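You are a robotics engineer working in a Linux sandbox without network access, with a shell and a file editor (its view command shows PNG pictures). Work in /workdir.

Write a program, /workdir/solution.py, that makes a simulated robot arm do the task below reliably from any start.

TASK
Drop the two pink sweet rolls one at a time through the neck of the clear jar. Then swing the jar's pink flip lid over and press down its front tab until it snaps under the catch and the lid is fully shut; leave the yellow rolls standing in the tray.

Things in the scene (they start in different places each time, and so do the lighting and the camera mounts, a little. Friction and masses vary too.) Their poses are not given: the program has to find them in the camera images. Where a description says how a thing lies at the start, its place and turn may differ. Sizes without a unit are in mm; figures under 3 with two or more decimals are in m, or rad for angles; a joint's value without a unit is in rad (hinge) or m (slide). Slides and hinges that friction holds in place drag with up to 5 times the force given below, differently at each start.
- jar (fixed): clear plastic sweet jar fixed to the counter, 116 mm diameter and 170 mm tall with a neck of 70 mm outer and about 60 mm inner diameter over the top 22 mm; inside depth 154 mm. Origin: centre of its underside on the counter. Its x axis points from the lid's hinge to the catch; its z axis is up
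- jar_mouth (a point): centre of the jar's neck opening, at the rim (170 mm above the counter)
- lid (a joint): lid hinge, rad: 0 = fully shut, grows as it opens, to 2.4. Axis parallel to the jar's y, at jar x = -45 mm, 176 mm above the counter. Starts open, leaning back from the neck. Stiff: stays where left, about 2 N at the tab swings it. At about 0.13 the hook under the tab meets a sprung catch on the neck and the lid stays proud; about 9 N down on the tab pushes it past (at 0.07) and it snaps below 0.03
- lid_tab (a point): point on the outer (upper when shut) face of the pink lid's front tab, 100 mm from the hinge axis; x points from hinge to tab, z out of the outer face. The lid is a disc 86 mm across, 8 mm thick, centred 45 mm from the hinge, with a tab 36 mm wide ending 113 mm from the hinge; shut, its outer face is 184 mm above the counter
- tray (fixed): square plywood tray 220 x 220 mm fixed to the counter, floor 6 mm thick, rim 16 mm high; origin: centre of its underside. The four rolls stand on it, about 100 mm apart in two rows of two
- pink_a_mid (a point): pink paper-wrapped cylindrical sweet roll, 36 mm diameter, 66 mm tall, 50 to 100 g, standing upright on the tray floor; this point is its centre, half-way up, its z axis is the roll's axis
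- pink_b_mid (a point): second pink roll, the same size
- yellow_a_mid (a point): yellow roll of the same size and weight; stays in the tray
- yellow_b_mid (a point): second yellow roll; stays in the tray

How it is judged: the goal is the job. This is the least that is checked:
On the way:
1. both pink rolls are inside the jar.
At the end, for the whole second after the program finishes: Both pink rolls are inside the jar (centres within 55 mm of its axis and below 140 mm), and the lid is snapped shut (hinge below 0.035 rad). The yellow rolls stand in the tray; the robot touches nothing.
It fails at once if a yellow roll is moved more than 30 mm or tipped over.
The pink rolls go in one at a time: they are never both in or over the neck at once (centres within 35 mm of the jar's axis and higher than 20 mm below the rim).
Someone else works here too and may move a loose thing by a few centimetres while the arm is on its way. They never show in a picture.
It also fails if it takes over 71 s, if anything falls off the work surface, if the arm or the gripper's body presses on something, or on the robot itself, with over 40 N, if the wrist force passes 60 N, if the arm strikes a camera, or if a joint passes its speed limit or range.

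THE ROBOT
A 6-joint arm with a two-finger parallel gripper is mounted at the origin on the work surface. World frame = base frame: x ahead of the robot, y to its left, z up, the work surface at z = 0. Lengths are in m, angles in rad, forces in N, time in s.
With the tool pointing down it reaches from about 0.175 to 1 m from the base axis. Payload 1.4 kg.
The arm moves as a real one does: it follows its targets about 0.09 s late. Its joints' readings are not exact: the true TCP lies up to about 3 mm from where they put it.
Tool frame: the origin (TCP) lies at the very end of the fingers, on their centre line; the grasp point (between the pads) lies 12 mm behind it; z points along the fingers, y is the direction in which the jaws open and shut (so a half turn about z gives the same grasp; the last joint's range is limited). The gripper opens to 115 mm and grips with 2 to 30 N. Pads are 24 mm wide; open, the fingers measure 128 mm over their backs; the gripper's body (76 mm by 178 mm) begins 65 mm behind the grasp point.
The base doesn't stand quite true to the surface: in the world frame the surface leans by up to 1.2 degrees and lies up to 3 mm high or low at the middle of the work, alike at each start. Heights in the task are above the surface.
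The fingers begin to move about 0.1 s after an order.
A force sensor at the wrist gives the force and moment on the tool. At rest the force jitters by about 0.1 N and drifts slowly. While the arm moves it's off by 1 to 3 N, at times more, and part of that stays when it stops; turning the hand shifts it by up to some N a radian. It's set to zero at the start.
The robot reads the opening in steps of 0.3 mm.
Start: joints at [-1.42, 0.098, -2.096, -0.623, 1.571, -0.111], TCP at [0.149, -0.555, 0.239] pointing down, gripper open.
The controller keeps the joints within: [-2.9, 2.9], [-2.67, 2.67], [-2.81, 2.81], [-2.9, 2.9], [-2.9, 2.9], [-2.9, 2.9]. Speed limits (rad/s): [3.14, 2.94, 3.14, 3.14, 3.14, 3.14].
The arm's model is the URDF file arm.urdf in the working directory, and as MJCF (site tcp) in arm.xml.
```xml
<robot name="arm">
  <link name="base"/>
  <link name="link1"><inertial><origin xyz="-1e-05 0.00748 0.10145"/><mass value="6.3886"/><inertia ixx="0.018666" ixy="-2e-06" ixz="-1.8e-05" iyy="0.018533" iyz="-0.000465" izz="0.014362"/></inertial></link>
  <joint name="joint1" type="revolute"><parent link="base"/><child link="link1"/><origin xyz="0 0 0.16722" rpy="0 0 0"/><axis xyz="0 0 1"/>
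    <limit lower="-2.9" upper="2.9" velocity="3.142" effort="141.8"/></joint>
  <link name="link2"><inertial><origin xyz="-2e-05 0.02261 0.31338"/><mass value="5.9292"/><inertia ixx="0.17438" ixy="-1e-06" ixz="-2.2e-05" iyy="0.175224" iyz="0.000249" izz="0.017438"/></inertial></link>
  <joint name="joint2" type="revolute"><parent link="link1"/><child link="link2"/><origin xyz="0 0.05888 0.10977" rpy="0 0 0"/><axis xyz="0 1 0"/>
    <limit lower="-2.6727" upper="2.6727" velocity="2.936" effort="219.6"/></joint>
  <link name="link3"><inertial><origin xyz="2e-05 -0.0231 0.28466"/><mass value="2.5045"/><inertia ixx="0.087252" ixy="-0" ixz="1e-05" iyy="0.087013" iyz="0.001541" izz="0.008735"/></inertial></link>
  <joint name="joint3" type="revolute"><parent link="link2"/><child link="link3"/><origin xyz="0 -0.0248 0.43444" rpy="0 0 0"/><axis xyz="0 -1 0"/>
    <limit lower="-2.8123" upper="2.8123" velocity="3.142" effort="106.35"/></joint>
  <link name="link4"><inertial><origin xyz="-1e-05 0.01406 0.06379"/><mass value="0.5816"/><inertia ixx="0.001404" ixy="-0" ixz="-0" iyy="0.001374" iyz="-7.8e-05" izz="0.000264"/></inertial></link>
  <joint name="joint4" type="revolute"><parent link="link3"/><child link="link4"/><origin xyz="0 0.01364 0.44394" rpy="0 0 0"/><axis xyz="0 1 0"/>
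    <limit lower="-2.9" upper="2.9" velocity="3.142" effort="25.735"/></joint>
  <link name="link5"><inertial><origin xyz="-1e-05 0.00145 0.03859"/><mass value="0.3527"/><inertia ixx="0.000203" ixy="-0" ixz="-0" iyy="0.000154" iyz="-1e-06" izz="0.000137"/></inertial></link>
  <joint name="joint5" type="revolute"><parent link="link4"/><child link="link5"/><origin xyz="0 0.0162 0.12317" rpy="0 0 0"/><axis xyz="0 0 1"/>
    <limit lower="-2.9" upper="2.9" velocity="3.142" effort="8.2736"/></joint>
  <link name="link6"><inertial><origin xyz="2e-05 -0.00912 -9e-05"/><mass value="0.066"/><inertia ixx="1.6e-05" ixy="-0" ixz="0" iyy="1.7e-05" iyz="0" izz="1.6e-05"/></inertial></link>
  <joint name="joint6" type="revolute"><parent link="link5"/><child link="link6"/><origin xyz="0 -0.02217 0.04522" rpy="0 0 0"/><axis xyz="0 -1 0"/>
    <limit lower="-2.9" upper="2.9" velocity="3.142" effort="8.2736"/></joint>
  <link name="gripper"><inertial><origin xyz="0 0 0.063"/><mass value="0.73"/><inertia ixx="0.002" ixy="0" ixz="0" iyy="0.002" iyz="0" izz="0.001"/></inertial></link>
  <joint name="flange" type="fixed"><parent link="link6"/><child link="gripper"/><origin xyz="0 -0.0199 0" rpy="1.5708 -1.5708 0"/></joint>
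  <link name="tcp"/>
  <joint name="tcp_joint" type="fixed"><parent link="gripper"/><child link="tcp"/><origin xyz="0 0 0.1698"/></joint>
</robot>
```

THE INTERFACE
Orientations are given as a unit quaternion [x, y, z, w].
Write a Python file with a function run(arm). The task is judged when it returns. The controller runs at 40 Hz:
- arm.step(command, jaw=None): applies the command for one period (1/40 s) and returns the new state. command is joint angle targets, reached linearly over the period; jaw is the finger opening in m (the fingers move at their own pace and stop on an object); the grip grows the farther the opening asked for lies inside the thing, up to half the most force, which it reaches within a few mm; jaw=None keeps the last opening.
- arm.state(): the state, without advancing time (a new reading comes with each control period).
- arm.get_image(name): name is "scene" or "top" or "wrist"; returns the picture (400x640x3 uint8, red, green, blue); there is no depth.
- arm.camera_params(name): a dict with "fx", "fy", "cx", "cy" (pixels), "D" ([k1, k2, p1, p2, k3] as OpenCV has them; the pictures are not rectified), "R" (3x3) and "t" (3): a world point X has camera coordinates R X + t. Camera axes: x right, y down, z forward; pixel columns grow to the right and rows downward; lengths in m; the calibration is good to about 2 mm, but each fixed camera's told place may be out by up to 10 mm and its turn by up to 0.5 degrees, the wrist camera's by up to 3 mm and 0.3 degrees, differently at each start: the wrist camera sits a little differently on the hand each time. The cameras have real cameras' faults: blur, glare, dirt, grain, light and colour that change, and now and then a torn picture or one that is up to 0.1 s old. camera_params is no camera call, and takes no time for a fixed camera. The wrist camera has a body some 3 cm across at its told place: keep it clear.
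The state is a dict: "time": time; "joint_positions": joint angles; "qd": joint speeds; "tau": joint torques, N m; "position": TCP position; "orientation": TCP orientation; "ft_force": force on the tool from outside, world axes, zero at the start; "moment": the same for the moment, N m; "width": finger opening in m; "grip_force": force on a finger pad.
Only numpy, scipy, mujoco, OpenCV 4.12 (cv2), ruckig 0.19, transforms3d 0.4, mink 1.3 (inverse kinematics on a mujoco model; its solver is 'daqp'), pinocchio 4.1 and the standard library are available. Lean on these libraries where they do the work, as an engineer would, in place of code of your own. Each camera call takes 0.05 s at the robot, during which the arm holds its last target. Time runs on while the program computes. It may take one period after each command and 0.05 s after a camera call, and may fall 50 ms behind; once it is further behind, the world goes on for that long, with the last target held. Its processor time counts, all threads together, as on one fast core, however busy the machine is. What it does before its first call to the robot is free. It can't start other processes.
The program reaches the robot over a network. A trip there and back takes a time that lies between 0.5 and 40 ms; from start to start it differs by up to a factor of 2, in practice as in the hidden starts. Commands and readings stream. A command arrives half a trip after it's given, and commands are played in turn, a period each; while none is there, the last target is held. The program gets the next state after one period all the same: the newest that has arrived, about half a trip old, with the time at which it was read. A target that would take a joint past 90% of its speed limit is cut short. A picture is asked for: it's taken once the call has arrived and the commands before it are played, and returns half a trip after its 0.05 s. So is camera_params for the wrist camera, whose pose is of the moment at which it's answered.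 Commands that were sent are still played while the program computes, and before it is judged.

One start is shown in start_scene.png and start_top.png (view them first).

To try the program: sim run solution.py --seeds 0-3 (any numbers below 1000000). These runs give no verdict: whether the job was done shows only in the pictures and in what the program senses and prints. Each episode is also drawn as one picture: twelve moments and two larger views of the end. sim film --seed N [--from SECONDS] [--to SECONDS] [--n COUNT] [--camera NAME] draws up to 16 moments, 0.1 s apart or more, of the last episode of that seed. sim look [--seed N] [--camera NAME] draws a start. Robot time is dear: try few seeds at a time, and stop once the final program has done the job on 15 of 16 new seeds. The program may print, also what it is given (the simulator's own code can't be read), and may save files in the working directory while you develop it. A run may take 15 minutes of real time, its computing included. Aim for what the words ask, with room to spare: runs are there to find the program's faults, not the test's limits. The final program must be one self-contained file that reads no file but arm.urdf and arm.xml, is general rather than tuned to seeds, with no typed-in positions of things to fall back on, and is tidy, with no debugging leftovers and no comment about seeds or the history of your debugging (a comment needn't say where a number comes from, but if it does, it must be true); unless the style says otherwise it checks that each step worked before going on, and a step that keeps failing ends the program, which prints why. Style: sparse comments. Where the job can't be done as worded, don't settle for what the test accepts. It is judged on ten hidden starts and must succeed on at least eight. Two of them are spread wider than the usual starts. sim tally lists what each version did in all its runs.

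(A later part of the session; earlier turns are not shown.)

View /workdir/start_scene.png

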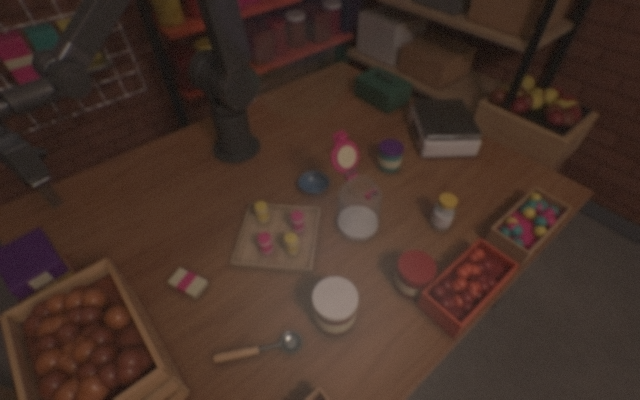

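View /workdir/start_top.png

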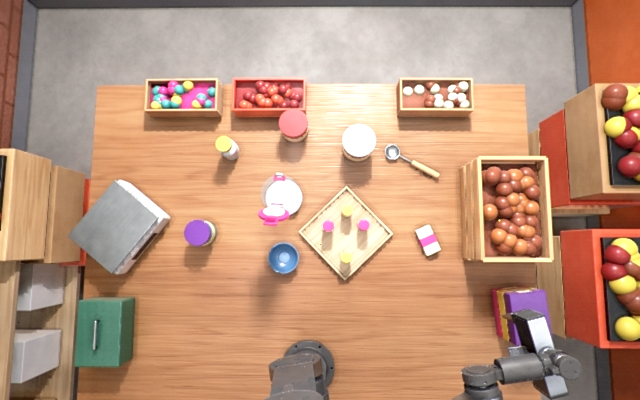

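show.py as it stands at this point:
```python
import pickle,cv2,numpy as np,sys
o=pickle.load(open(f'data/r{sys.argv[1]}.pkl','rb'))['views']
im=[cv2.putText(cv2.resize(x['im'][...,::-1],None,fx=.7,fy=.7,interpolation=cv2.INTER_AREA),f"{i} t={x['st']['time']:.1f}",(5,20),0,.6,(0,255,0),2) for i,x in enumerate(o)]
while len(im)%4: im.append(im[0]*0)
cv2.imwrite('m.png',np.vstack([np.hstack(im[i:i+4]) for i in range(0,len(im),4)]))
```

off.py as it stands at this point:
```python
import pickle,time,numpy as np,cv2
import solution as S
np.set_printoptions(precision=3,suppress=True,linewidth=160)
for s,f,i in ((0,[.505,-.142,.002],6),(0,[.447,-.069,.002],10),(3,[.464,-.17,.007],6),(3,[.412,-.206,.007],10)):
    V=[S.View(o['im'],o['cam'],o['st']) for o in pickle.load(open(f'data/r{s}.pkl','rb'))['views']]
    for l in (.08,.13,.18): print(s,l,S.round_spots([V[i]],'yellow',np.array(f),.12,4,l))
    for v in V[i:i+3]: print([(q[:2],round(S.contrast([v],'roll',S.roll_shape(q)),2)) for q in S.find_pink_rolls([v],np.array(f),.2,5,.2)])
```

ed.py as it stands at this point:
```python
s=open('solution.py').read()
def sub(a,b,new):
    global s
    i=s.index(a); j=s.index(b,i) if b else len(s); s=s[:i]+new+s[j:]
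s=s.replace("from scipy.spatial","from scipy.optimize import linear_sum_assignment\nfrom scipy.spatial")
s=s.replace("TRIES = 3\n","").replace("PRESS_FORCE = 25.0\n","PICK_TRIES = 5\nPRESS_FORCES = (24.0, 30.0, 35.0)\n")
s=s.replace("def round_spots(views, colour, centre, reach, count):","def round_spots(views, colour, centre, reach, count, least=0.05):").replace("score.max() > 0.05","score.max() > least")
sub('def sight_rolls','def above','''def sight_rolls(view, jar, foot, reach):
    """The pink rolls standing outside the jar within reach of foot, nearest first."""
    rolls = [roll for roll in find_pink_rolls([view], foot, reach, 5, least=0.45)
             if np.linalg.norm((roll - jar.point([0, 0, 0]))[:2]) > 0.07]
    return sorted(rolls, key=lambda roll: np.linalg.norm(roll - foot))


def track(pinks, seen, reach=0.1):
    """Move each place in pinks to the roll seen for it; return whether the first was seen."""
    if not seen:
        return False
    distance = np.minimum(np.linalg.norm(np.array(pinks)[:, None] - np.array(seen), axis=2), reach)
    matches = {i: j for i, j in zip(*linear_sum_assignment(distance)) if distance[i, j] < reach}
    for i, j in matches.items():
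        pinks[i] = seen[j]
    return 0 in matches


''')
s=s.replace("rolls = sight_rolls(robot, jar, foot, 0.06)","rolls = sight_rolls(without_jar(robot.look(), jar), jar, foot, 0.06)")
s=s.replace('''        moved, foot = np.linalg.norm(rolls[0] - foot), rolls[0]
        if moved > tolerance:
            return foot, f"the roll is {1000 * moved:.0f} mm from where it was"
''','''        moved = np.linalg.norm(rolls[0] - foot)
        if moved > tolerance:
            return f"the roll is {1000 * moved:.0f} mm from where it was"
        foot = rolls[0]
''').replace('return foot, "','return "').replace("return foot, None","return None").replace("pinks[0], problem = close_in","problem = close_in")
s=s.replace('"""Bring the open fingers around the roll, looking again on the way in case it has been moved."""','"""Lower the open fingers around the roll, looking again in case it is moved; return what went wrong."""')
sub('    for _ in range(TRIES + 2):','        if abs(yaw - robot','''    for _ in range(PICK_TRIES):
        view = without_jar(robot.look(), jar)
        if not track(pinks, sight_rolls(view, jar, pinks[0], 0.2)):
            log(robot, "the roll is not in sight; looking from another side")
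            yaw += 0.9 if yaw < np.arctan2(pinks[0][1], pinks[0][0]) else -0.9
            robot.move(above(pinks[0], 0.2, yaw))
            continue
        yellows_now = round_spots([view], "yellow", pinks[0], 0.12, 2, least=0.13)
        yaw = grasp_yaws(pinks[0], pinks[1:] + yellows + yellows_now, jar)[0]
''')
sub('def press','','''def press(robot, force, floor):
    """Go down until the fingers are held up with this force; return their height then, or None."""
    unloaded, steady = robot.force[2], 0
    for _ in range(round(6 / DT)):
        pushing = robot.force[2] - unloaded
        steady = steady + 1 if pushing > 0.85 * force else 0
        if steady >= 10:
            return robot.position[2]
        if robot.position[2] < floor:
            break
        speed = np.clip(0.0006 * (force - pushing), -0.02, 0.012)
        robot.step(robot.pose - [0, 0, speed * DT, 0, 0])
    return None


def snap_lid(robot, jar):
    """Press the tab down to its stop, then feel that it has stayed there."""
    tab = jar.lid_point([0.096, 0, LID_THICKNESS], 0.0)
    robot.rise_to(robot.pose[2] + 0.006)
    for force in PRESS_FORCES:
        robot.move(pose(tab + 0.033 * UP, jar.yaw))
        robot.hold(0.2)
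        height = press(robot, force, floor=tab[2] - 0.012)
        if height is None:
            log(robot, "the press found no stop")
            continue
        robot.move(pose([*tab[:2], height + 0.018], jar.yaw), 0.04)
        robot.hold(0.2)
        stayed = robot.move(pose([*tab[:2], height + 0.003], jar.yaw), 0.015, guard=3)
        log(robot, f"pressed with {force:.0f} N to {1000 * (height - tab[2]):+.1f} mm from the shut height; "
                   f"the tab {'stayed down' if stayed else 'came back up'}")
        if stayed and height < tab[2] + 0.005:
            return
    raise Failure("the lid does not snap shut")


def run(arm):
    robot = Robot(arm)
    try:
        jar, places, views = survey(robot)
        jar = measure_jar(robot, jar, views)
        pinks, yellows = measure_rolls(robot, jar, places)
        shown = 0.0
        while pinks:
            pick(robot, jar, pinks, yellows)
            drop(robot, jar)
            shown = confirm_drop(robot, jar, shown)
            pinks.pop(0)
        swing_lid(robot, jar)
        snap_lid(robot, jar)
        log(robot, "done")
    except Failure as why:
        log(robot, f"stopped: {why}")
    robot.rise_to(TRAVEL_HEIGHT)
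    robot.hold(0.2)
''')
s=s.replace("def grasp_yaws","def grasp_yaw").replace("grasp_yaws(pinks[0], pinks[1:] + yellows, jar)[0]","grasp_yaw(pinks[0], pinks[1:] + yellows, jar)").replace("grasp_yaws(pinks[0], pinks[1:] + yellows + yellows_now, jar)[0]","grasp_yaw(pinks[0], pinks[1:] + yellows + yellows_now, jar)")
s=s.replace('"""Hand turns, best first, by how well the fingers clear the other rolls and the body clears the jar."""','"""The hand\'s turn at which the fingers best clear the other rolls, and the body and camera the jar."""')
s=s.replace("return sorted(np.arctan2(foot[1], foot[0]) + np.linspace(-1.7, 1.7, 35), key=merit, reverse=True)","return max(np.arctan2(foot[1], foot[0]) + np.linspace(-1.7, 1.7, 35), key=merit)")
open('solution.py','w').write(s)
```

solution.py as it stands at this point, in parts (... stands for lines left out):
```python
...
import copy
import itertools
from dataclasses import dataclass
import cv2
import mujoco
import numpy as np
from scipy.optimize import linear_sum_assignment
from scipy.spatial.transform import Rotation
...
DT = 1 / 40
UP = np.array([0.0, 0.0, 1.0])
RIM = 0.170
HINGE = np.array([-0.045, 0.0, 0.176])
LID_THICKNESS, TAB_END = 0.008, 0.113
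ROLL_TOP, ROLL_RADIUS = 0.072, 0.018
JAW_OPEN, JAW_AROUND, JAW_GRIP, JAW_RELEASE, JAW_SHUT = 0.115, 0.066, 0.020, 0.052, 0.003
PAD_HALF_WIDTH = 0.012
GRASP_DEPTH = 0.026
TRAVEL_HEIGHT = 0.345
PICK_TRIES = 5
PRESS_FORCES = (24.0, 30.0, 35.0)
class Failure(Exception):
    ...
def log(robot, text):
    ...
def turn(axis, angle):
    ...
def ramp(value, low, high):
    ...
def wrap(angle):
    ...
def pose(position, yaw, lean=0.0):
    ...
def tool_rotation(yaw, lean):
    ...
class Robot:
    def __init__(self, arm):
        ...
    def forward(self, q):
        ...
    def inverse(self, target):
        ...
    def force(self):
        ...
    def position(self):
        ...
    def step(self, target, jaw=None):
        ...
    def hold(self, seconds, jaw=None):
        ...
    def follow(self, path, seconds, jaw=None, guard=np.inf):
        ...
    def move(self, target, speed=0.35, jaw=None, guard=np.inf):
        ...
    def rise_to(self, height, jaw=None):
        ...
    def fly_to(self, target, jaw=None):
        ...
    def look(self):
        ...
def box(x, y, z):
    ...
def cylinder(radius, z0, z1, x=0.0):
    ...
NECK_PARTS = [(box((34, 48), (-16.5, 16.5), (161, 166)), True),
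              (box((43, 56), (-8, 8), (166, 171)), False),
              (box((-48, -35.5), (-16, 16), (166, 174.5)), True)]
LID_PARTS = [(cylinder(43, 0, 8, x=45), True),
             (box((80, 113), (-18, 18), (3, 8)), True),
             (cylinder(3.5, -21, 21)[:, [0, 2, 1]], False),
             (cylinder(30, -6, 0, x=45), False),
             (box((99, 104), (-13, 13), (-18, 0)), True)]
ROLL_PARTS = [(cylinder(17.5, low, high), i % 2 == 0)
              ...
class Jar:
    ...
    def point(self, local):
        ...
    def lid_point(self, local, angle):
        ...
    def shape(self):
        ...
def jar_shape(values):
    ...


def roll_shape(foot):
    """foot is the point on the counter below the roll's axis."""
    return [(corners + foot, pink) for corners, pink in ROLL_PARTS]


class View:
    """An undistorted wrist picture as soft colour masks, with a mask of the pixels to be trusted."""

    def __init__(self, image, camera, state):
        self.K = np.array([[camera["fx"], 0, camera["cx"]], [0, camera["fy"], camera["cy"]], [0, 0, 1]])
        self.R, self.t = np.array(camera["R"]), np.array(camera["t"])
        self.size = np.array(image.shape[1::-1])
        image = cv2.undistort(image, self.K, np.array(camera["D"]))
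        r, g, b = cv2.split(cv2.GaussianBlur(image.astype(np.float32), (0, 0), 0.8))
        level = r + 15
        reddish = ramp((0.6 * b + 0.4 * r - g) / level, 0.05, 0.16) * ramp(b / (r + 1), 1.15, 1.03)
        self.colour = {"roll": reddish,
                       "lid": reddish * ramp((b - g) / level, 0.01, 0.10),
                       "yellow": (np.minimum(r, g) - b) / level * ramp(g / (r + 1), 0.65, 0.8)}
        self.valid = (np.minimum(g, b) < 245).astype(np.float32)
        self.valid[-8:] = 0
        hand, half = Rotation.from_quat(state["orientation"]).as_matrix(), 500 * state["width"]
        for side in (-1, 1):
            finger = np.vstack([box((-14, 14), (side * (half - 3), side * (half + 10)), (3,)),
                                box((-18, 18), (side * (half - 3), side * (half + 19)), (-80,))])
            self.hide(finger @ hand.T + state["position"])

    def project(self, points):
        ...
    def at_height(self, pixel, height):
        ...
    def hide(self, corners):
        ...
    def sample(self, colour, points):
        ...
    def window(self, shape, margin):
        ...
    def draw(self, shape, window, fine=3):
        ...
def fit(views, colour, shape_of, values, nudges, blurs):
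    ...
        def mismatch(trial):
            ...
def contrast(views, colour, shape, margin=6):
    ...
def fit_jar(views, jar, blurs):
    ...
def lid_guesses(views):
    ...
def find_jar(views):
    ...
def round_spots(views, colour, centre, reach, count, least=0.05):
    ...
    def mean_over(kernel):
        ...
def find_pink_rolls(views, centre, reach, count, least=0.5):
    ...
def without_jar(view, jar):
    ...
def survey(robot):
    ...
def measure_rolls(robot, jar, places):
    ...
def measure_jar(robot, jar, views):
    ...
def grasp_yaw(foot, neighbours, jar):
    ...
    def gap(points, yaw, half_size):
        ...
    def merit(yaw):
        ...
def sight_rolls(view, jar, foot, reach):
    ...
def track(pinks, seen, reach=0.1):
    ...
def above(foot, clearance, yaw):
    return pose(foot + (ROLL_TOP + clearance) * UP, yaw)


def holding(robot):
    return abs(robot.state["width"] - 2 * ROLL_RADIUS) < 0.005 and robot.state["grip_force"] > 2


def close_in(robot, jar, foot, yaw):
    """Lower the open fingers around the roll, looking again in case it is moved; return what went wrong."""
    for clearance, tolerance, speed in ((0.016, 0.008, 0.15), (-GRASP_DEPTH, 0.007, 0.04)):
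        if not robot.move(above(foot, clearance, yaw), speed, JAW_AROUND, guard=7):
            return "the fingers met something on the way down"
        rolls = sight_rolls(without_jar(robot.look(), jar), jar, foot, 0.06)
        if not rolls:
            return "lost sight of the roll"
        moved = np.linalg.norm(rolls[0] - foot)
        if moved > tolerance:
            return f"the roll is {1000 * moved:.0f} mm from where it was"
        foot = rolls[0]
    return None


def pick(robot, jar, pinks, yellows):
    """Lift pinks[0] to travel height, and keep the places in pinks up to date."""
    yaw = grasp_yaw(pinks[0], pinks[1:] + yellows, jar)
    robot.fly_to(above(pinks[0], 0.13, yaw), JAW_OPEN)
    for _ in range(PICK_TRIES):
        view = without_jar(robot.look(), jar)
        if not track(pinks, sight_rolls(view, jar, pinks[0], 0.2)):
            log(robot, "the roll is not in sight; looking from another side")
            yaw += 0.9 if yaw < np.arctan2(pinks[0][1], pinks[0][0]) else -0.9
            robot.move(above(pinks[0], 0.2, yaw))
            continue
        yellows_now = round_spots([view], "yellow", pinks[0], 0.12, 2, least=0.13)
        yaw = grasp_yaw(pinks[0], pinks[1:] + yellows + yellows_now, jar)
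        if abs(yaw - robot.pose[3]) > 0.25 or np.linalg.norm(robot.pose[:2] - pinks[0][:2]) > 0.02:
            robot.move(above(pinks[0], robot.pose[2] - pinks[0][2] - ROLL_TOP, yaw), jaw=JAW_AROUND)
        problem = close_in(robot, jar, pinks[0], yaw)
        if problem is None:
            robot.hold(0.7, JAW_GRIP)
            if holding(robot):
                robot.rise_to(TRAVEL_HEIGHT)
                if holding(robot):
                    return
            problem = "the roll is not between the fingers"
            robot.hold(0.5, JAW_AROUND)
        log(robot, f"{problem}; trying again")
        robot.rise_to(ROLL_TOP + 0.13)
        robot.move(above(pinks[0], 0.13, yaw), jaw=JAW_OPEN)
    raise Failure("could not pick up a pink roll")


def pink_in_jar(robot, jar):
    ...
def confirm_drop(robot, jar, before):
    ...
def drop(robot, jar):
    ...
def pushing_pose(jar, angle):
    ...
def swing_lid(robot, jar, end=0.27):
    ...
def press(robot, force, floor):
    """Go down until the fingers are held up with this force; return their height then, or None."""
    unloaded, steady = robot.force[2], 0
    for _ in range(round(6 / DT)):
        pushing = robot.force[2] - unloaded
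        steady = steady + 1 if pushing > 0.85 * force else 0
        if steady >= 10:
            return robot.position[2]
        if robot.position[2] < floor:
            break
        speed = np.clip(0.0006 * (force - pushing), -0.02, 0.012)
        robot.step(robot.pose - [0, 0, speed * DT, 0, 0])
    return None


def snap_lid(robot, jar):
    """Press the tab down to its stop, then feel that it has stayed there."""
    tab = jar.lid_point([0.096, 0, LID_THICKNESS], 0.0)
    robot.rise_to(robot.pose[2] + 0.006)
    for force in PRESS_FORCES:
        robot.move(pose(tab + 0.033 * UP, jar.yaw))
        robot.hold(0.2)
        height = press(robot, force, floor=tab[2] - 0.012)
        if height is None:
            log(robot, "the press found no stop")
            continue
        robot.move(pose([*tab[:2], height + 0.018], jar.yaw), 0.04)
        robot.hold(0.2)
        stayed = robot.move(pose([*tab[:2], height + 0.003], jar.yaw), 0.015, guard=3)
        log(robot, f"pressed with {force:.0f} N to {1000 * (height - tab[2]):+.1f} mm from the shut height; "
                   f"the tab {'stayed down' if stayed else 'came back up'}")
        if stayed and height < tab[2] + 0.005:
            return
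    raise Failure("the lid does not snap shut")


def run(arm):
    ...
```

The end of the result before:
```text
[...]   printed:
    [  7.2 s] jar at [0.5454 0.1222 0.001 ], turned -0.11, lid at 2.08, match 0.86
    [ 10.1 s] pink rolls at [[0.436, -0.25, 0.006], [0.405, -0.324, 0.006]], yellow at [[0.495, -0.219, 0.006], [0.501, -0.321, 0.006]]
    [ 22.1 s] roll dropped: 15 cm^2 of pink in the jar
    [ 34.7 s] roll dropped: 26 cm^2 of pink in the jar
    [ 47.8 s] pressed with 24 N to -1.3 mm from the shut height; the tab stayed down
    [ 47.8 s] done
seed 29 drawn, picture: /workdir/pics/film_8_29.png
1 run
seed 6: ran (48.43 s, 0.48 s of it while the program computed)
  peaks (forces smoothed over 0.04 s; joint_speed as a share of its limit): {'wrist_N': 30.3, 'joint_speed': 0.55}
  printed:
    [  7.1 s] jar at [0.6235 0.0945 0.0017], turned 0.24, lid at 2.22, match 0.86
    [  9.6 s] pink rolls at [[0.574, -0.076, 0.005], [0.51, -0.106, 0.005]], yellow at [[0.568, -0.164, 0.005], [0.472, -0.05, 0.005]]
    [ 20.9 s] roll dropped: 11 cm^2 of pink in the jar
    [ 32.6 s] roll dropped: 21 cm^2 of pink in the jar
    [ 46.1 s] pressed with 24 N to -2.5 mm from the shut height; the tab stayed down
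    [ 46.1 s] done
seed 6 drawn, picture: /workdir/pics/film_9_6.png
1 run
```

```bash
cd /workdir; python show.py 28; for s in 28 29 6; do python - <<E
import pickle,numpy as np
s=np.array(pickle.load(open('data/r$s.pkl','rb'))['steps']); t=s[:,0]; f=s[:,9:12]
T=t[-1]
print($s,'max force by 2s',[round(float(np.linalg.norm(f[(t>=a)&(t<a+2)],axis=1).max()),1) for a in range(0,int(T),2)])
m=(s[:,8]<.2)&(t>T-9); print([(round(z*1000,1),round(x,1)) for z,x in s[m][::4][:,[8,11]].tolist()])
E
done
```

View /workdir/m.png

View /workdir/pics/film_9_6.png

```text
28 max force by 2s [2.9, 2.3, 2.1, 2.4, 2.2, 2.0, 1.9, 1.7, 3.3, 3.2, 2.7, 2.4, 2.5, 1.6, 3.2, 2.7, 2.4, 2.1, 2.3, 3.6, 4.6, 3.5, 7.3, 31.3, 2.3]
[(199.9, 2.6), (198.7, 3.1), (197.5, 3.2), (196.6, 5.3), (195.8, 6.3), (194.9, 7.0), (194.0, 6.6), (193.1, 6.3), (192.1, 5.6), (190.9, 4.5), (188.8, 2.3), (185.9, 0.5), (184.5, 2.5), (184.1, 2.8), (183.8, 9.5), (183.5, 15.3), (183.4, 17.8), (183.4, 19.6), (183.3, 21.5), (183.2, 22.4), (183.2, 23.1), (183.2, 23.2), (183.3, 17.1), (184.8, -0.6), (190.4, -0.7), (198.9, 0.3), (198.3, 0.0), (195.6, 0.4), (192.6, 0.3), (189.8, 0.0), (187.6, -0.2), (186.4, 0.1), (186.1, 0.0), (186.1, 0.2), (186.1, 0.3), (187.0, -1.0), (199.0, -1.1)]
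29 max force by 2s [2.5, 3.5, 4.3, 3.1, 2.8, 3.1, 2.4, 2.2, 4.1, 3.0, 2.5, 3.6, 2.4, 1.7, 3.3, 3.6, 2.9, 2.6, 1.9, 6.5, 6.2, 5.0, 31.5, 32.2]
[(200.0, 3.9), (198.8, 3.6), (197.6, 3.9), (196.7, 6.2), (195.9, 7.2), (195.0, 7.5), (194.2, 7.6), (193.3, 7.2), (192.4, 6.5), (191.4, 5.9), (190.0, 4.2), (187.5, 1.7), (185.2, 2.0), (184.3, 6.5), (184.0, 15.4), (183.8, 19.5), (183.7, 21.4), (183.7, 22.5), (183.7, 23.4), (183.6, 23.7), (183.7, 17.0), (185.3, 0.3), (191.4, -1.0), (199.9, 0.4), (198.3, -0.1), (195.5, 0.3), (192.5, 0.2), (189.8, 0.3), (187.8, 0.0), (186.7, 0.2), (186.5, 0.2), (186.6, 0.2), (186.6, 0.2), (188.3, -1.4)]
6 max force by 2s [2.9, 2.5, 2.3, 3.4, 2.6, 2.5, 2.2, 3.6, 3.9, 2.4, 2.6, 2.8, 1.3, 2.8, 3.1, 3.3, 3.2, 1.7, 6.5, 7.1, 6.0, 25.0, 31.2, 2.3]
[(199.7, 4.3), (198.5, 4.3), (197.3, 3.8), (196.4, 6.3), (195.6, 7.7), (194.9, 8.0), (194.1, 8.2), (193.2, 8.1), (192.3, 7.7), (191.4, 6.7), (190.4, 5.8), (188.7, 4.0), (185.9, 1.5), (184.2, 4.0), (183.6, 11.2), (183.4, 15.5), (183.3, 18.4), (183.2, 20.3), (183.2, 21.7), (183.1, 22.6), (183.1, 23.2), (183.1, 23.2), (183.8, 1.9), (186.6, -1.0), (195.0, -0.1), (199.2, -0.2), (196.9, 0.1), (194.0, 0.2), (191.0, 0.2), (188.5, 0.4), (186.8, 0.1), (186.1, 0.1), (186.0, 0.0), (186.0, 0.1), (186.1, -0.2), (190.6, -1.7)]
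```

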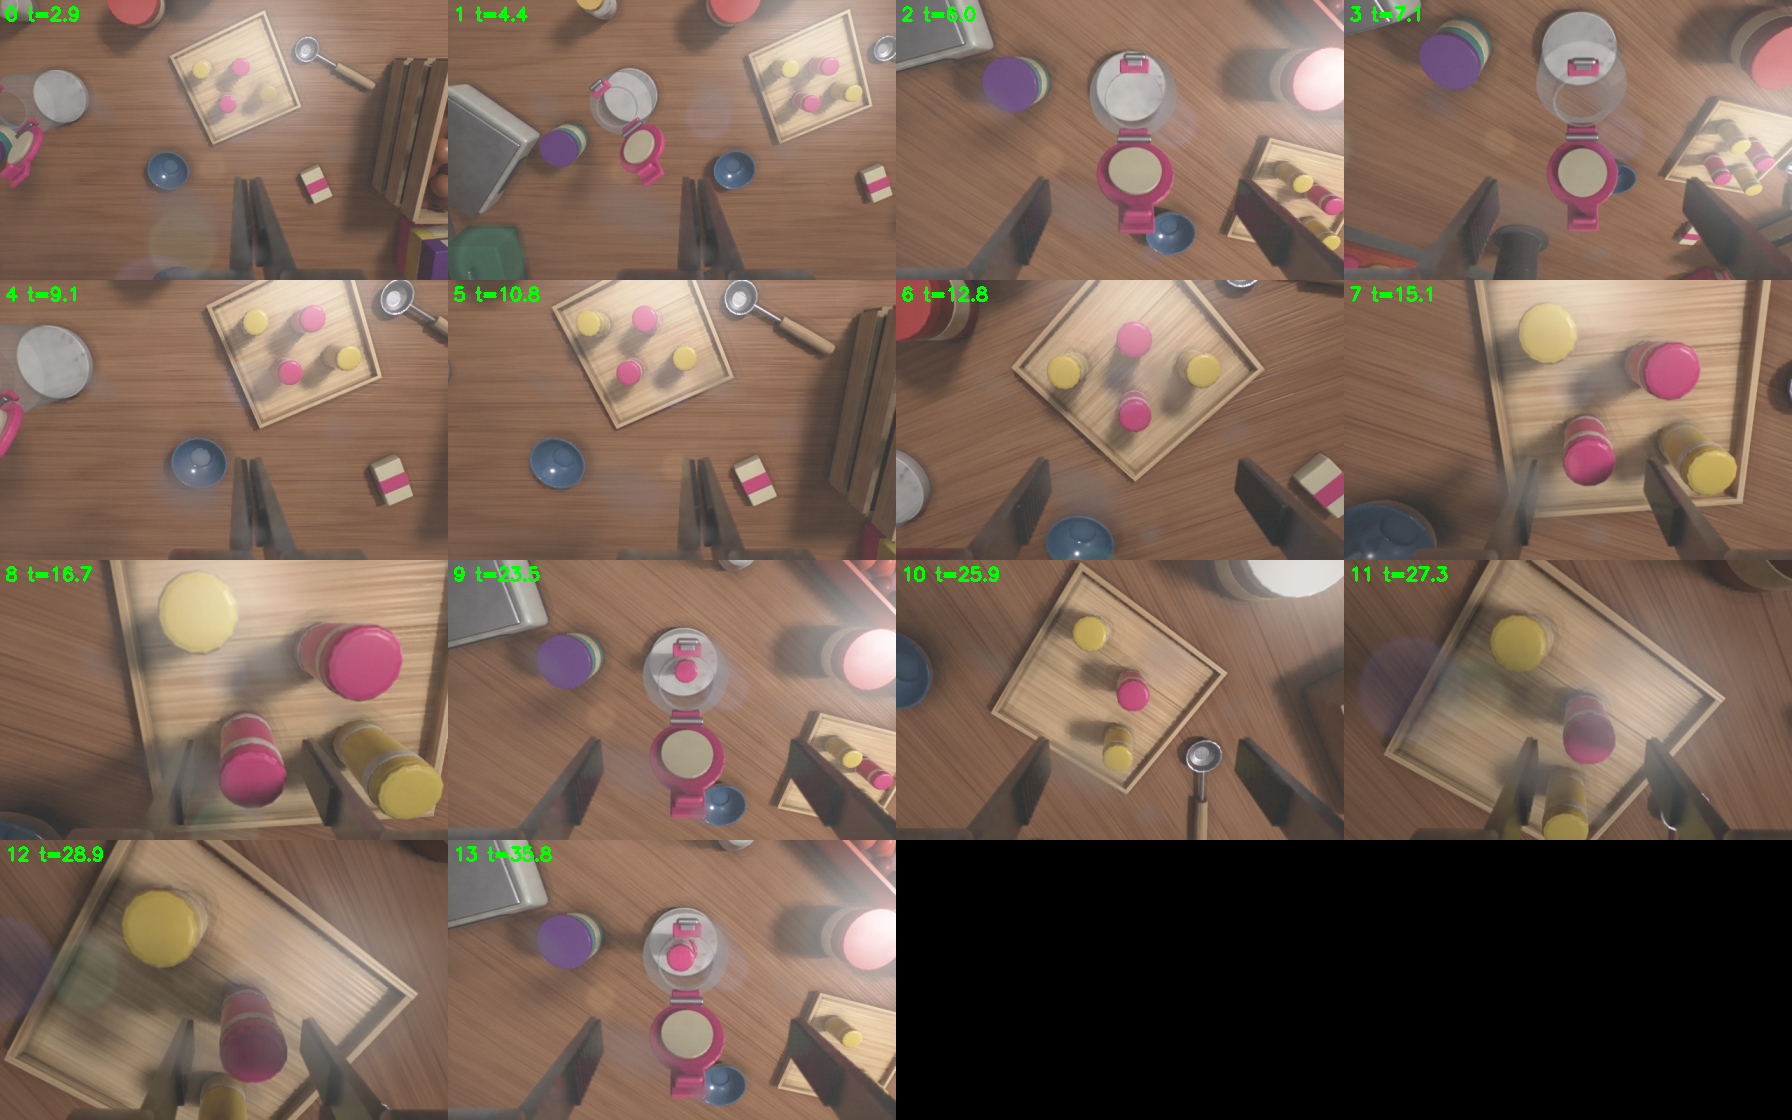

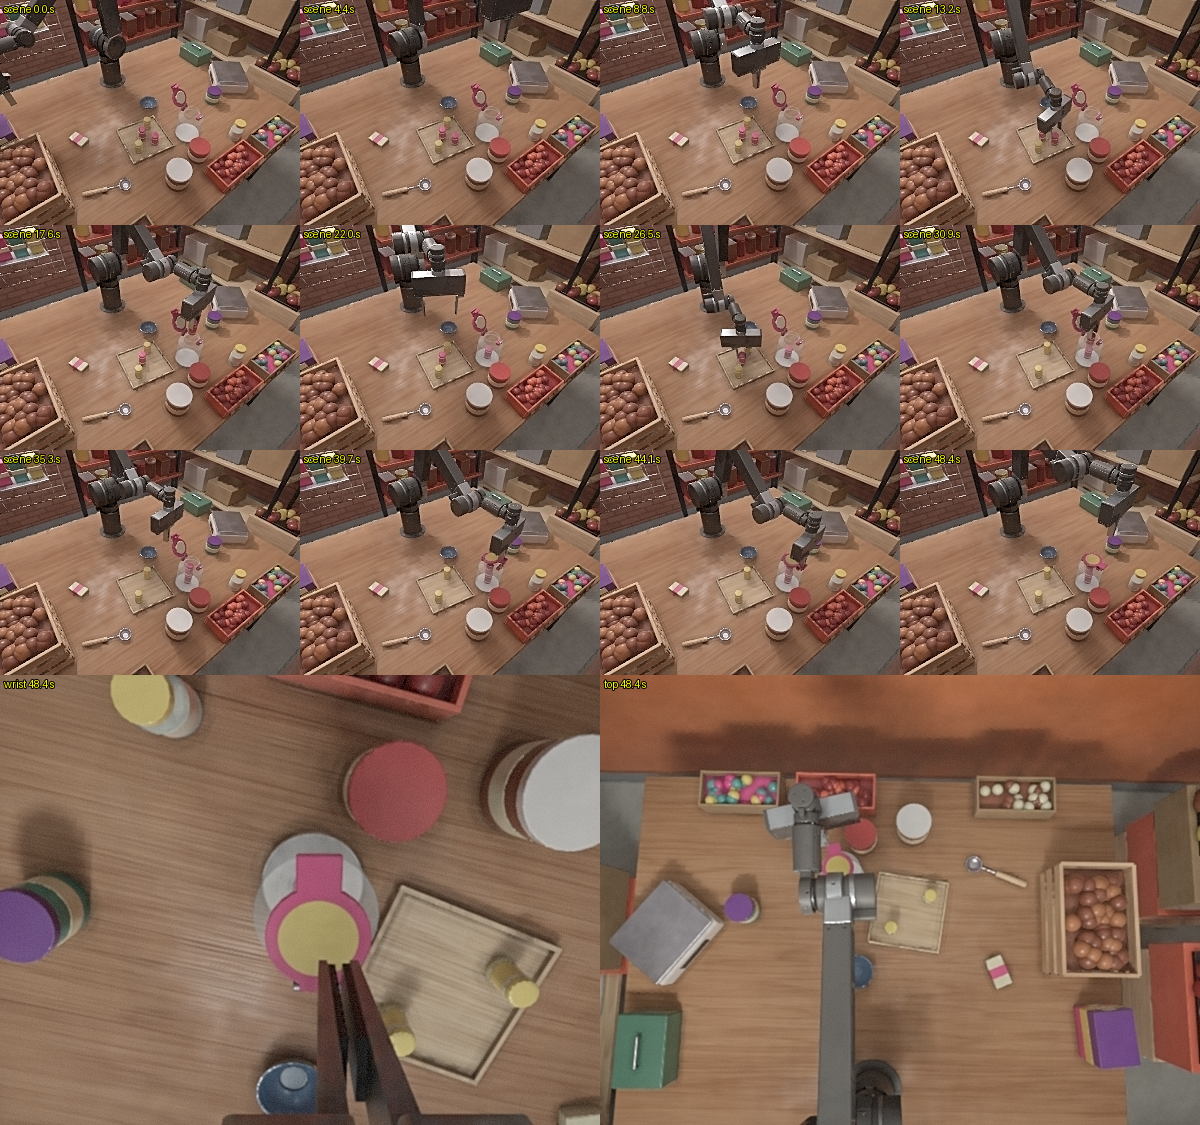

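```bash
cd /workdir; cat > mc.py <<'E'
import numpy as np, solution as S
rng=np.random.default_rng(0)
class A:
    def state(s): return dict(joint_positions=[-.2,.3,-1.9,-.6,1.571,0])
r=S.Robot(A()); q0=r.q.copy()
for wide in (0,1):
    out=[]
    while len(out)<1500:
        e=.04*wide
        j=S.Jar(rng.uniform(.52-e,.72+e),rng.uniform(.04-e,.24+e),0,rng.uniform(-.8-5*e,.8+5*e),rng.uniform(2,2.3))
        t=np.array([rng.uniform(.43-e,.62+e),rng.uniform(-.28-e,-.08+e),0]); R=S.turn('z',rng.uniform(0,6.3))
        if np.linalg.norm(np.maximum(abs((j.point([0,0,0])-t)@R)[:2]-.11,0))<.07: continue
        rolls=[t+R@[a*.045+rng.uniform(-.02,.02),b*.045+rng.uniform(-.02,.02),0] for a in(-1,1) for b in(-1,1)]
        f=rolls[0]; yaw=S.grasp_yaw(f,rolls[1:],j); r.q=q0.copy()
        p0=S.pose([.5,0,.3],0); p1=S.above(f,-.026,yaw)
        for u in np.linspace(0,1,5): r.q=r.inverse(p0+u*(p1-p0))
        r.forward(r.q); X=r.data.xpos; ax=r.data.xmat[4].reshape(3,3)[:,1]
        P=np.vstack([c for c,_ in j.shape()[3:]])
        def seg(a,b): u=np.clip((P-a)@(b-a)/((b-a)@(b-a)),0,1); return np.linalg.norm(P-a-u[:,None]*(b-a),axis=1).min()
        d=P-X[4]; al=d@ax; hous=np.hypot(np.maximum(np.linalg.norm(d-al[:,None]*ax,axis=1)-.048,0),np.maximum(np.maximum(al-.055,-.105-al),0)).min()
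        tip=f+[0,0,.046]; L=((P-tip)@S.turn('z',yaw)); body=np.linalg.norm(np.maximum(abs(L-[0,0,.115])-[.038,.089,.04],0),axis=1).min()
        jg=np.linalg.norm(np.maximum(abs(((j.point([0,0,0])-f)@S.turn('z',yaw))[:2])-[.038,.089],0))-.058
        fg=np.linalg.norm(np.maximum(abs(((np.array(rolls[1:])-f)@S.turn('z',yaw))[:,:2])-[.014,.045],0),axis=1).min()-.018
        out.append([hous,seg(X[4]+.016*ax,tip+[0,0,.212])-.033,body,jg,fg])
    out=np.array(out); print(wide,(out<.005).mean(0),np.percentile(out,1,axis=0).round(3))
E
python mc.py
cat > stress.py <<'E'
import pickle,numpy as np,solution as S,sys
rng=np.random.default_rng(0)
T={'none':lambda x:x,'veil.5':lambda x:x*.5+115,'veil.65':lambda x:x*.35+150,'x1.7':lambda x:x*1.7,'x.4':lambda x:x*.4+rng.normal(0,3,x.shape),'blue':lambda x:x*[.88,1,1.18],'warm':lambda x:x*[1.1,1,.82]}
for s,J,f,g in ((28,(.5744,.2348,-.0017,.68,2.19),[.563,-.147,-.001],[.638,-.173,-.001]),(29,(.5454,.1222,.001,-.11,2.08),[.436,-.25,.006],[.405,-.324,.006]),(6,(.6235,.0945,.0017,.24,2.22),[.574,-.076,.005],[.51,-.106,.005]),(0,(.5277,.205,.0017,-.47,2.29),[.505,-.142,.002],[.447,-.069,.002])):
    D=pickle.load(open(f'data/r{s}.pkl','rb'))['views']; J=S.Jar(*J); print('seed',s)
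    for n,t in T.items():
        V=[S.View(np.clip(t(o['im'].astype(float)),0,255).astype(np.uint8),o['cam'],o['st']) for o in D[:14]]
        j=S.find_jar(V[:2]); o=f'{n:8s}'
        if j:
            c=S.contrast(V[:2],'lid',j.shape()); j,_=S.fit_jar(V[:4],j,(4,2,1.5)); o+='jar %.2f %.2f err %.1f |'%(c,S.contrast(V[2:4],'lid',j.shape()),1e3*np.linalg.norm(j.point([0,0,0])-J.point([0,0,0])))
        else: o+='NO JAR                |'
        for ii,p in [((0,1),f),((4,5),f),((4,5),g)]+[((i,),f) for i in (6,7,8)]+[((i,),g) for i in (10,11,12)]:
            vs=[S.without_jar(V[i],J) for i in ii]; q=S.find_pink_rolls(vs,np.array(p),.05,3,.1)
            o+=' %.2f/%-2.0f'%(S.contrast(vs,'roll',S.roll_shape(q[0])),1e3*np.linalg.norm(q[0]-p)) if q else ' ----   '
        print(o)
E
python stress.py
```

```text
0 [0.00066667 0.         0.         0.00066667 0.00066667] [0.072 0.057 0.037 0.031 0.018]
1 [0.00266667 0.002      0.00066667 0.00066667 0.00133333] [0.048 0.043 0.035 0.031 0.015]
seed 28
none    jar 0.82 0.84 err 0.1 | 0.63/2  0.76/0  0.71/1  0.82/1  0.84/2  0.80/2  0.80/2  0.45/4  0.65/1 
veil.5  NO JAR                | 0.22/2  0.45/1  0.21/2  0.56/1  0.46/3  0.40/3  0.58/1  ----    ----   
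veil.65 NO JAR                | ----    0.20/2  ----    0.26/2  0.21/3  0.16/5  0.28/2  ----    ----   
x1.7    jar 0.83 0.84 err 0.1 | ----    0.74/1  ----    0.81/1  0.83/2  0.79/2  0.81/2  0.48/3  0.68/1 
x.4     jar 0.80 0.81 err 0.2 | 0.60/2  0.75/0  0.67/1  0.82/1  0.81/2  0.77/2  0.78/2  0.38/4  0.52/1 
blue    jar 0.80 0.81 err 1.0 | 0.57/3  0.77/1  0.52/1  0.81/1  0.84/2  0.80/2  0.82/2  0.34/4  0.68/2 
warm    NO JAR                | 0.44/2  0.72/1  0.38/3  0.79/1  0.78/2  0.74/2  0.77/2  0.24/4  0.33/4 
seed 29
none    jar 0.79 0.86 err 0.1 | 0.74/5  0.79/1  0.79/1  0.83/2  0.84/3  0.83/4  0.81/1  0.82/1  0.82/2 
veil.5  jar 0.65 0.75 err 0.6 | 0.58/5  0.66/1  0.66/0  0.66/2  0.60/5  0.66/3  0.66/1  0.57/2  0.54/2 
veil.65 NO JAR                | 0.31/6  0.37/2  0.37/1  0.33/3  0.27/6  0.30/2  0.35/2  0.26/2  0.24/1 
x1.7    jar 0.77 0.83 err 0.2 | 0.72/5  0.74/1  0.77/1  0.82/2  0.84/3  0.84/4  0.71/3  0.81/1  0.82/2 
x.4     jar 0.80 0.86 err 0.0 | 0.73/5  0.78/1  0.78/1  0.82/2  0.83/3  0.83/4  0.80/1  0.81/1  0.81/2 
blue    jar 0.78 0.81 err 0.7 | 0.75/5  0.82/1  0.80/1  0.85/2  0.87/3  0.85/4  0.82/1  0.85/1  0.83/2 
warm    jar 0.58 0.61 err 10.7 | 0.72/5  0.75/1  0.77/1  0.79/2  0.80/3  0.82/4  0.77/1  0.78/1  0.80/1 
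seed 6
none    jar 0.80 0.86 err 0.0 | 0.74/1  0.78/0  0.75/0  0.77/1  0.73/2  0.73/3  0.76/1  0.78/2  0.79/2 
veil.5  NO JAR                | 0.52/1  0.60/1  0.53/1  0.54/2  0.48/2  0.39/4  0.48/2  0.48/2  0.35/2 
veil.65 NO JAR                | 0.26/2  0.29/2  0.26/3  0.26/3  0.22/3  0.15/5  0.23/2  0.22/2  0.13/5 
x1.7    jar 0.80 0.86 err 0.4 | 0.73/1  0.76/0  0.74/1  0.75/2  0.71/2  0.69/3  0.66/7  0.77/2  0.76/2 
x.4     jar 0.79 0.84 err 0.1 | 0.73/1  0.77/0  0.73/0  0.75/1  0.72/2  0.71/3  0.74/1  0.75/2  0.76/2 
blue    jar 0.78 0.81 err 0.5 | 0.77/1  0.78/1  0.78/0  0.76/1  0.74/2  0.74/3  0.76/1  0.83/2  0.83/3 
warm    jar 0.57 0.55 err 2.7 | 0.69/1  0.75/0  0.69/0  0.73/1  0.70/2  0.67/3  0.69/1  0.71/2  0.71/2 
seed 0
none    jar 0.79 0.86 err 0.0 | 0.75/2  0.85/0  0.78/0  0.78/1  0.81/0  0.81/0  0.80/3  0.85/3  0.85/4 
veil.5  jar 0.51 0.58 err 2.4 | 0.59/2  0.76/0  0.67/1  0.68/1  0.64/1  0.64/1  0.69/3  0.70/3  0.72/3 
veil.65 NO JAR                | 0.35/2  0.47/1  0.40/2  0.42/2  0.39/1  0.39/1  0.40/2  0.43/4  0.39/5 
x1.7    jar 0.60 0.54 err 10.3 | 0.18/11 0.19/4  ----    ----    0.30/2  0.45/1  ----    0.43/4  0.77/3 
x.4     jar 0.79 0.86 err 0.1 | 0.74/2  0.85/0  0.77/0  0.77/1  0.79/0  0.80/0  0.80/3  0.83/3  0.84/4 
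blue    jar 0.73 0.73 err 3.5 | 0.39/5  0.41/2  0.28/5  0.24/8  0.28/12 0.31/16 0.20/7  0.70/3  0.83/4 
warm    NO JAR                | 0.68/2  0.81/1  0.72/1  0.73/1  0.73/0  0.77/0  0.74/3  0.79/3  0.82/4
```

```bash
cd /workdir; cat > ed.py <<'E'
s=open('solution.py').read()
def sub(a,b,new):
    global s
    i=s.index(a); j=s.index(b,i) if b else len(s); s=s[:i]+new+s[j:]
sub("        r, g, b = cv2.split","        self.valid[-8:]","""        self.colour, self.valid = colour_masks(image)
""")
s=s.replace('''class View:''','''def colour_masks(image):
    """Soft masks for the rolls' pink, the lid's pink and yellow, and a mask of pixels not burnt out."""
    r, g, b = cv2.split(cv2.GaussianBlur(image.astype(np.float32), (0, 0), 0.8))
    valid = (np.minimum(g, b) < 245).astype(np.float32)
    # Most of any picture is wood, which tells when the light is warm.
    b = b * np.float32(np.clip(0.78 * np.median(g[::8, ::8]) / (np.median(b[::8, ::8]) + 1), 1, 1.25))
    level, hue = r + 15, (b - g) / np.maximum(r - g, 8)
    pinkness = (0.6 * b + 0.4 * r - g) / level * ramp(b / (r + 1), 1.2, 1.05) * ramp(hue, -0.5, -0.25)
    # Where glare has paled the picture, the threshold comes down with it.
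    full = np.clip(0.6 * cv2.dilate(pinkness, np.ones((15, 15), np.uint8)), 0.075, 0.16)
    pink = ramp(pinkness / full, 0.4, 1.0)
    yellow = (np.minimum(r, g) - b) / level * ramp(g / (r + 1), 0.65, 0.8)
    return {"roll": pink, "lid": pink * ramp(hue, 0.03, 0.18), "yellow": yellow}, valid


class View:''')
s=s.replace("def close_in(robot, jar, foot, yaw):","def close_in(robot, jar, foot, yaw, must_see):")
sub("        if not rolls:\n            return \"lost","    return None","""        if rolls:
            moved, foot = np.linalg.norm(rolls[0] - foot), rolls[0]
            if moved > tolerance:
                return f"the roll is {1000 * moved:.0f} mm from where it was"
        elif must_see:
            return "lost sight of the roll"
""")
s=s.replace("for _ in range(PICK_TRIES):","for attempt in range(PICK_TRIES):")
s=s.replace("        problem = close_in(robot, jar, pinks[0], yaw)","        # The hand's shadow can hide the roll; a later try trusts the look from higher up.\n        problem = close_in(robot, jar, pinks[0], yaw, must_see=attempt == 0)")
s=s.replace("height < tab[2] + 0.005","height < tab[2] + 0.006")
open('solution.py','w').write(s)
E
python ed.py; python stress.py; python off.py; python -c "
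import pickle,cv2,numpy as np,solution as S
T=[]
for s,i in ((28,0),(28,11),(0,1),(0,4),(29,0),(29,7)):
    o=pickle.load(open(f'data/r{s}.pkl','rb'))['views'][i]; v=S.View(o['im'],o['cam'],o['st'])
    T.append(np.hstack([o['im'][...,::-1],(np.dstack([v.colour['lid'],v.colour['yellow'].clip(0,1)*.6,v.colour['roll']])*255).astype(np.uint8)]))
cv2.imwrite('m.png',cv2.resize(np.hstack([np.vstack(T[:3]),np.vstack(T[3:])]),None,fx=.7,fy=.7))"
```

View /workdir/m.png

```text
seed 28
none    jar 0.84 0.86 err 0.1 | 0.72/2  0.77/0  0.79/1  0.83/1  0.86/2  0.84/2  0.83/2  0.84/2  0.84/2 
veil.5  jar 0.83 0.84 err 0.1 | 0.61/2  0.76/0  0.71/1  0.82/1  0.79/2  0.74/2  0.76/1  0.30/4  0.30/4 
veil.65 jar 0.76 0.70 err 0.3 | 0.44/1  0.69/0  0.44/2  0.76/1  0.64/2  0.57/3  0.71/1  0.14/6  ----   
x1.7    jar 0.84 0.85 err 0.1 | 0.33/6  0.76/1  ----    0.84/1  0.86/2  0.84/2  0.83/2  0.84/2  0.84/2 
x.4     jar 0.83 0.85 err 0.1 | 0.70/2  0.76/1  0.78/1  0.83/1  0.84/2  0.82/2  0.81/2  0.74/2  0.75/2 
blue    jar 0.80 0.81 err 1.0 | 0.72/3  0.76/1  0.77/1  0.82/1  0.85/2  0.83/2  0.83/2  0.57/2  0.87/2 
warm    jar 0.71 0.69 err 0.2 | 0.69/2  0.77/0  0.79/1  0.83/1  0.86/2  0.82/2  0.83/2  0.82/2  0.84/2 
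seed 29
none    jar 0.79 0.83 err 0.3 | 0.75/5  0.81/1  0.79/1  0.85/2  0.85/3  0.84/4  0.83/1  0.85/1  0.82/1 
veil.5  jar 0.80 0.88 err 0.1 | 0.71/5  0.74/1  0.76/0  0.80/2  0.81/3  0.81/4  0.77/1  0.78/1  0.79/1 
veil.65 jar 0.79 0.87 err 0.1 | 0.68/5  0.73/1  0.75/0  0.76/2  0.75/4  0.78/4  0.74/1  0.71/1  0.72/1 
x1.7    jar 0.75 0.80 err 0.5 | 0.73/5  0.76/1  0.77/1  0.84/2  0.85/3  0.84/4  0.75/2  0.84/1  0.82/1 
x.4     jar 0.80 0.85 err 0.1 | 0.73/5  0.79/1  0.79/1  0.84/2  0.84/3  0.83/4  0.82/1  0.83/1  0.81/1 
blue    jar 0.77 0.81 err 0.8 | 0.75/5  0.82/1  0.80/1  0.85/2  0.87/3  0.85/4  0.83/1  0.85/1  0.83/2 
warm    jar 0.78 0.82 err 0.1 | 0.75/5  0.81/1  0.80/1  0.85/2  0.86/3  0.85/4  0.83/1  0.85/1  0.83/2 
seed 6
none    jar 0.80 0.86 err 0.1 | 0.75/1  0.77/0  0.77/0  0.79/1  0.79/2  0.75/3  0.80/1  0.84/2  0.83/2 
veil.5  jar 0.81 0.87 err 0.4 | 0.69/1  0.75/0  0.70/0  0.75/1  0.72/2  0.71/3  0.73/1  0.72/2  0.73/2 
veil.65 jar 0.78 0.80 err 0.4 | 0.65/1  0.73/0  0.64/0  0.69/1  0.67/2  0.61/2  0.67/1  0.65/2  0.55/2 
x1.7    jar 0.80 0.86 err 0.2 | 0.73/1  0.76/0  0.75/1  0.78/2  0.77/2  0.72/3  0.67/4  0.82/2  0.81/2 
x.4     jar 0.80 0.85 err 0.1 | 0.74/1  0.77/0  0.75/0  0.77/1  0.78/2  0.74/3  0.76/1  0.81/2  0.81/2 
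blue    jar 0.79 0.81 err 0.6 | 0.77/1  0.78/1  0.77/1  0.75/1  0.78/3  0.76/3  0.81/1  0.86/2  0.85/2 
warm    jar 0.78 0.84 err 0.2 | 0.76/1  0.78/0  0.78/0  0.78/1  0.79/2  0.74/3  0.81/1  0.85/2  0.84/2 
seed 0
none    jar 0.81 0.86 err 0.0 | 0.74/2  0.85/0  0.78/0  0.80/1  0.85/0  0.85/0  0.82/3  0.86/3  0.86/4 
veil.5  jar 0.80 0.87 err 0.1 | 0.71/2  0.84/0  0.75/0  0.77/1  0.79/0  0.81/0  0.80/3  0.83/3  0.84/3 
veil.65 jar 0.77 0.85 err 0.1 | 0.69/2  0.83/0  0.74/1  0.74/1  0.72/0  0.75/0  0.77/3  0.79/3  0.81/4 
x1.7    jar 0.55 0.52 err 8.3 | 0.42/8  0.67/0  0.38/3  0.38/2  0.31/4  0.61/2  ----    0.59/3  0.81/3 
x.4     jar 0.81 0.87 err 0.2 | 0.73/2  0.85/0  0.77/0  0.79/1  0.84/0  0.84/0  0.81/3  0.85/3  0.85/4 
blue    jar 0.76 0.80 err 1.9 | 0.74/3  0.83/1  0.76/2  0.76/1  0.80/0  0.79/0  0.80/3  0.87/3  0.86/4 
warm    jar 0.80 0.87 err 0.2 | 0.76/2  0.85/0  0.79/0  0.81/1  0.85/0  0.84/0  0.84/3  0.87/3  0.86/4 
0 0.08 [array([ 0.415, -0.13 ,  0.002]), array([ 0.535, -0.058,  0.002]), array([ 0.445, -0.136,  0.002])]
0 0.13 [array([ 0.415, -0.13 ,  0.002])]
0 0.18 []
[(array([ 0.447, -0.068]), np.float64(0.82)), (array([ 0.504, -0.142]), np.float64(0.8)), (array([ 0.393, -0.308]), np.float64(0.39))]
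[(array([ 0.505, -0.142]), np.float64(0.85)), (array([ 0.468, -0.078]), np.float64(0.34))]
[(array([ 0.505, -0.142]), np.float64(0.85))]
0 0.08 [array([ 0.531, -0.051,  0.002]), array([ 0.423, -0.135,  0.002]), array([0.411, 0.045, 0.002]), array([0.384, 0.03 , 0.002])]
0 0.13 [array([ 0.531, -0.051,  0.002]), array([ 0.423, -0.135,  0.002])]
0 0.18 []
[(array([ 0.449, -0.071]), np.float64(0.82))]
[(array([ 0.45, -0.07]), np.float64(0.86))]
[(array([ 0.45, -0.07]), np.float64(0.86))]
3 0.08 [array([ 0.536, -0.2  ,  0.007]), array([ 0.479, -0.278,  0.007]), array([ 0.41 , -0.068,  0.007])]
3 0.13 [array([ 0.536, -0.2  ,  0.007]), array([ 0.479, -0.278,  0.007]), array([ 0.41 , -0.068,  0.007])]
3 0.18 [array([ 0.536, -0.2  ,  0.007]), array([ 0.479, -0.278,  0.007]), array([ 0.41 , -0.068,  0.007])]
[(array([ 0.466, -0.171]), np.float64(0.84)), (array([ 0.413, -0.205]), np.float64(0.81)), (array([ 0.364, -0.348]), np.float64(0.33))]
[(array([ 0.468, -0.17 ]), np.float64(0.79)), (array([ 0.416, -0.204]), np.float64(0.71))]
[(array([ 0.468, -0.17 ]), np.float64(0.72))]
3 0.08 [array([ 0.481, -0.272,  0.007]), array([ 0.529, -0.2  ,  0.007])]
3 0.13 [array([ 0.481, -0.272,  0.007]), array([ 0.529, -0.2  ,  0.007])]
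3 0.18 [array([ 0.481, -0.272,  0.007]), array([ 0.529, -0.2  ,  0.007])]
[(array([ 0.412, -0.206]), np.float64(0.85)), (array([ 0.353, -0.354]), np.float64(0.3))]
[(array([ 0.414, -0.204]), np.float64(0.86))]
[(array([ 0.415, -0.205]), np.float64(0.83))]
```

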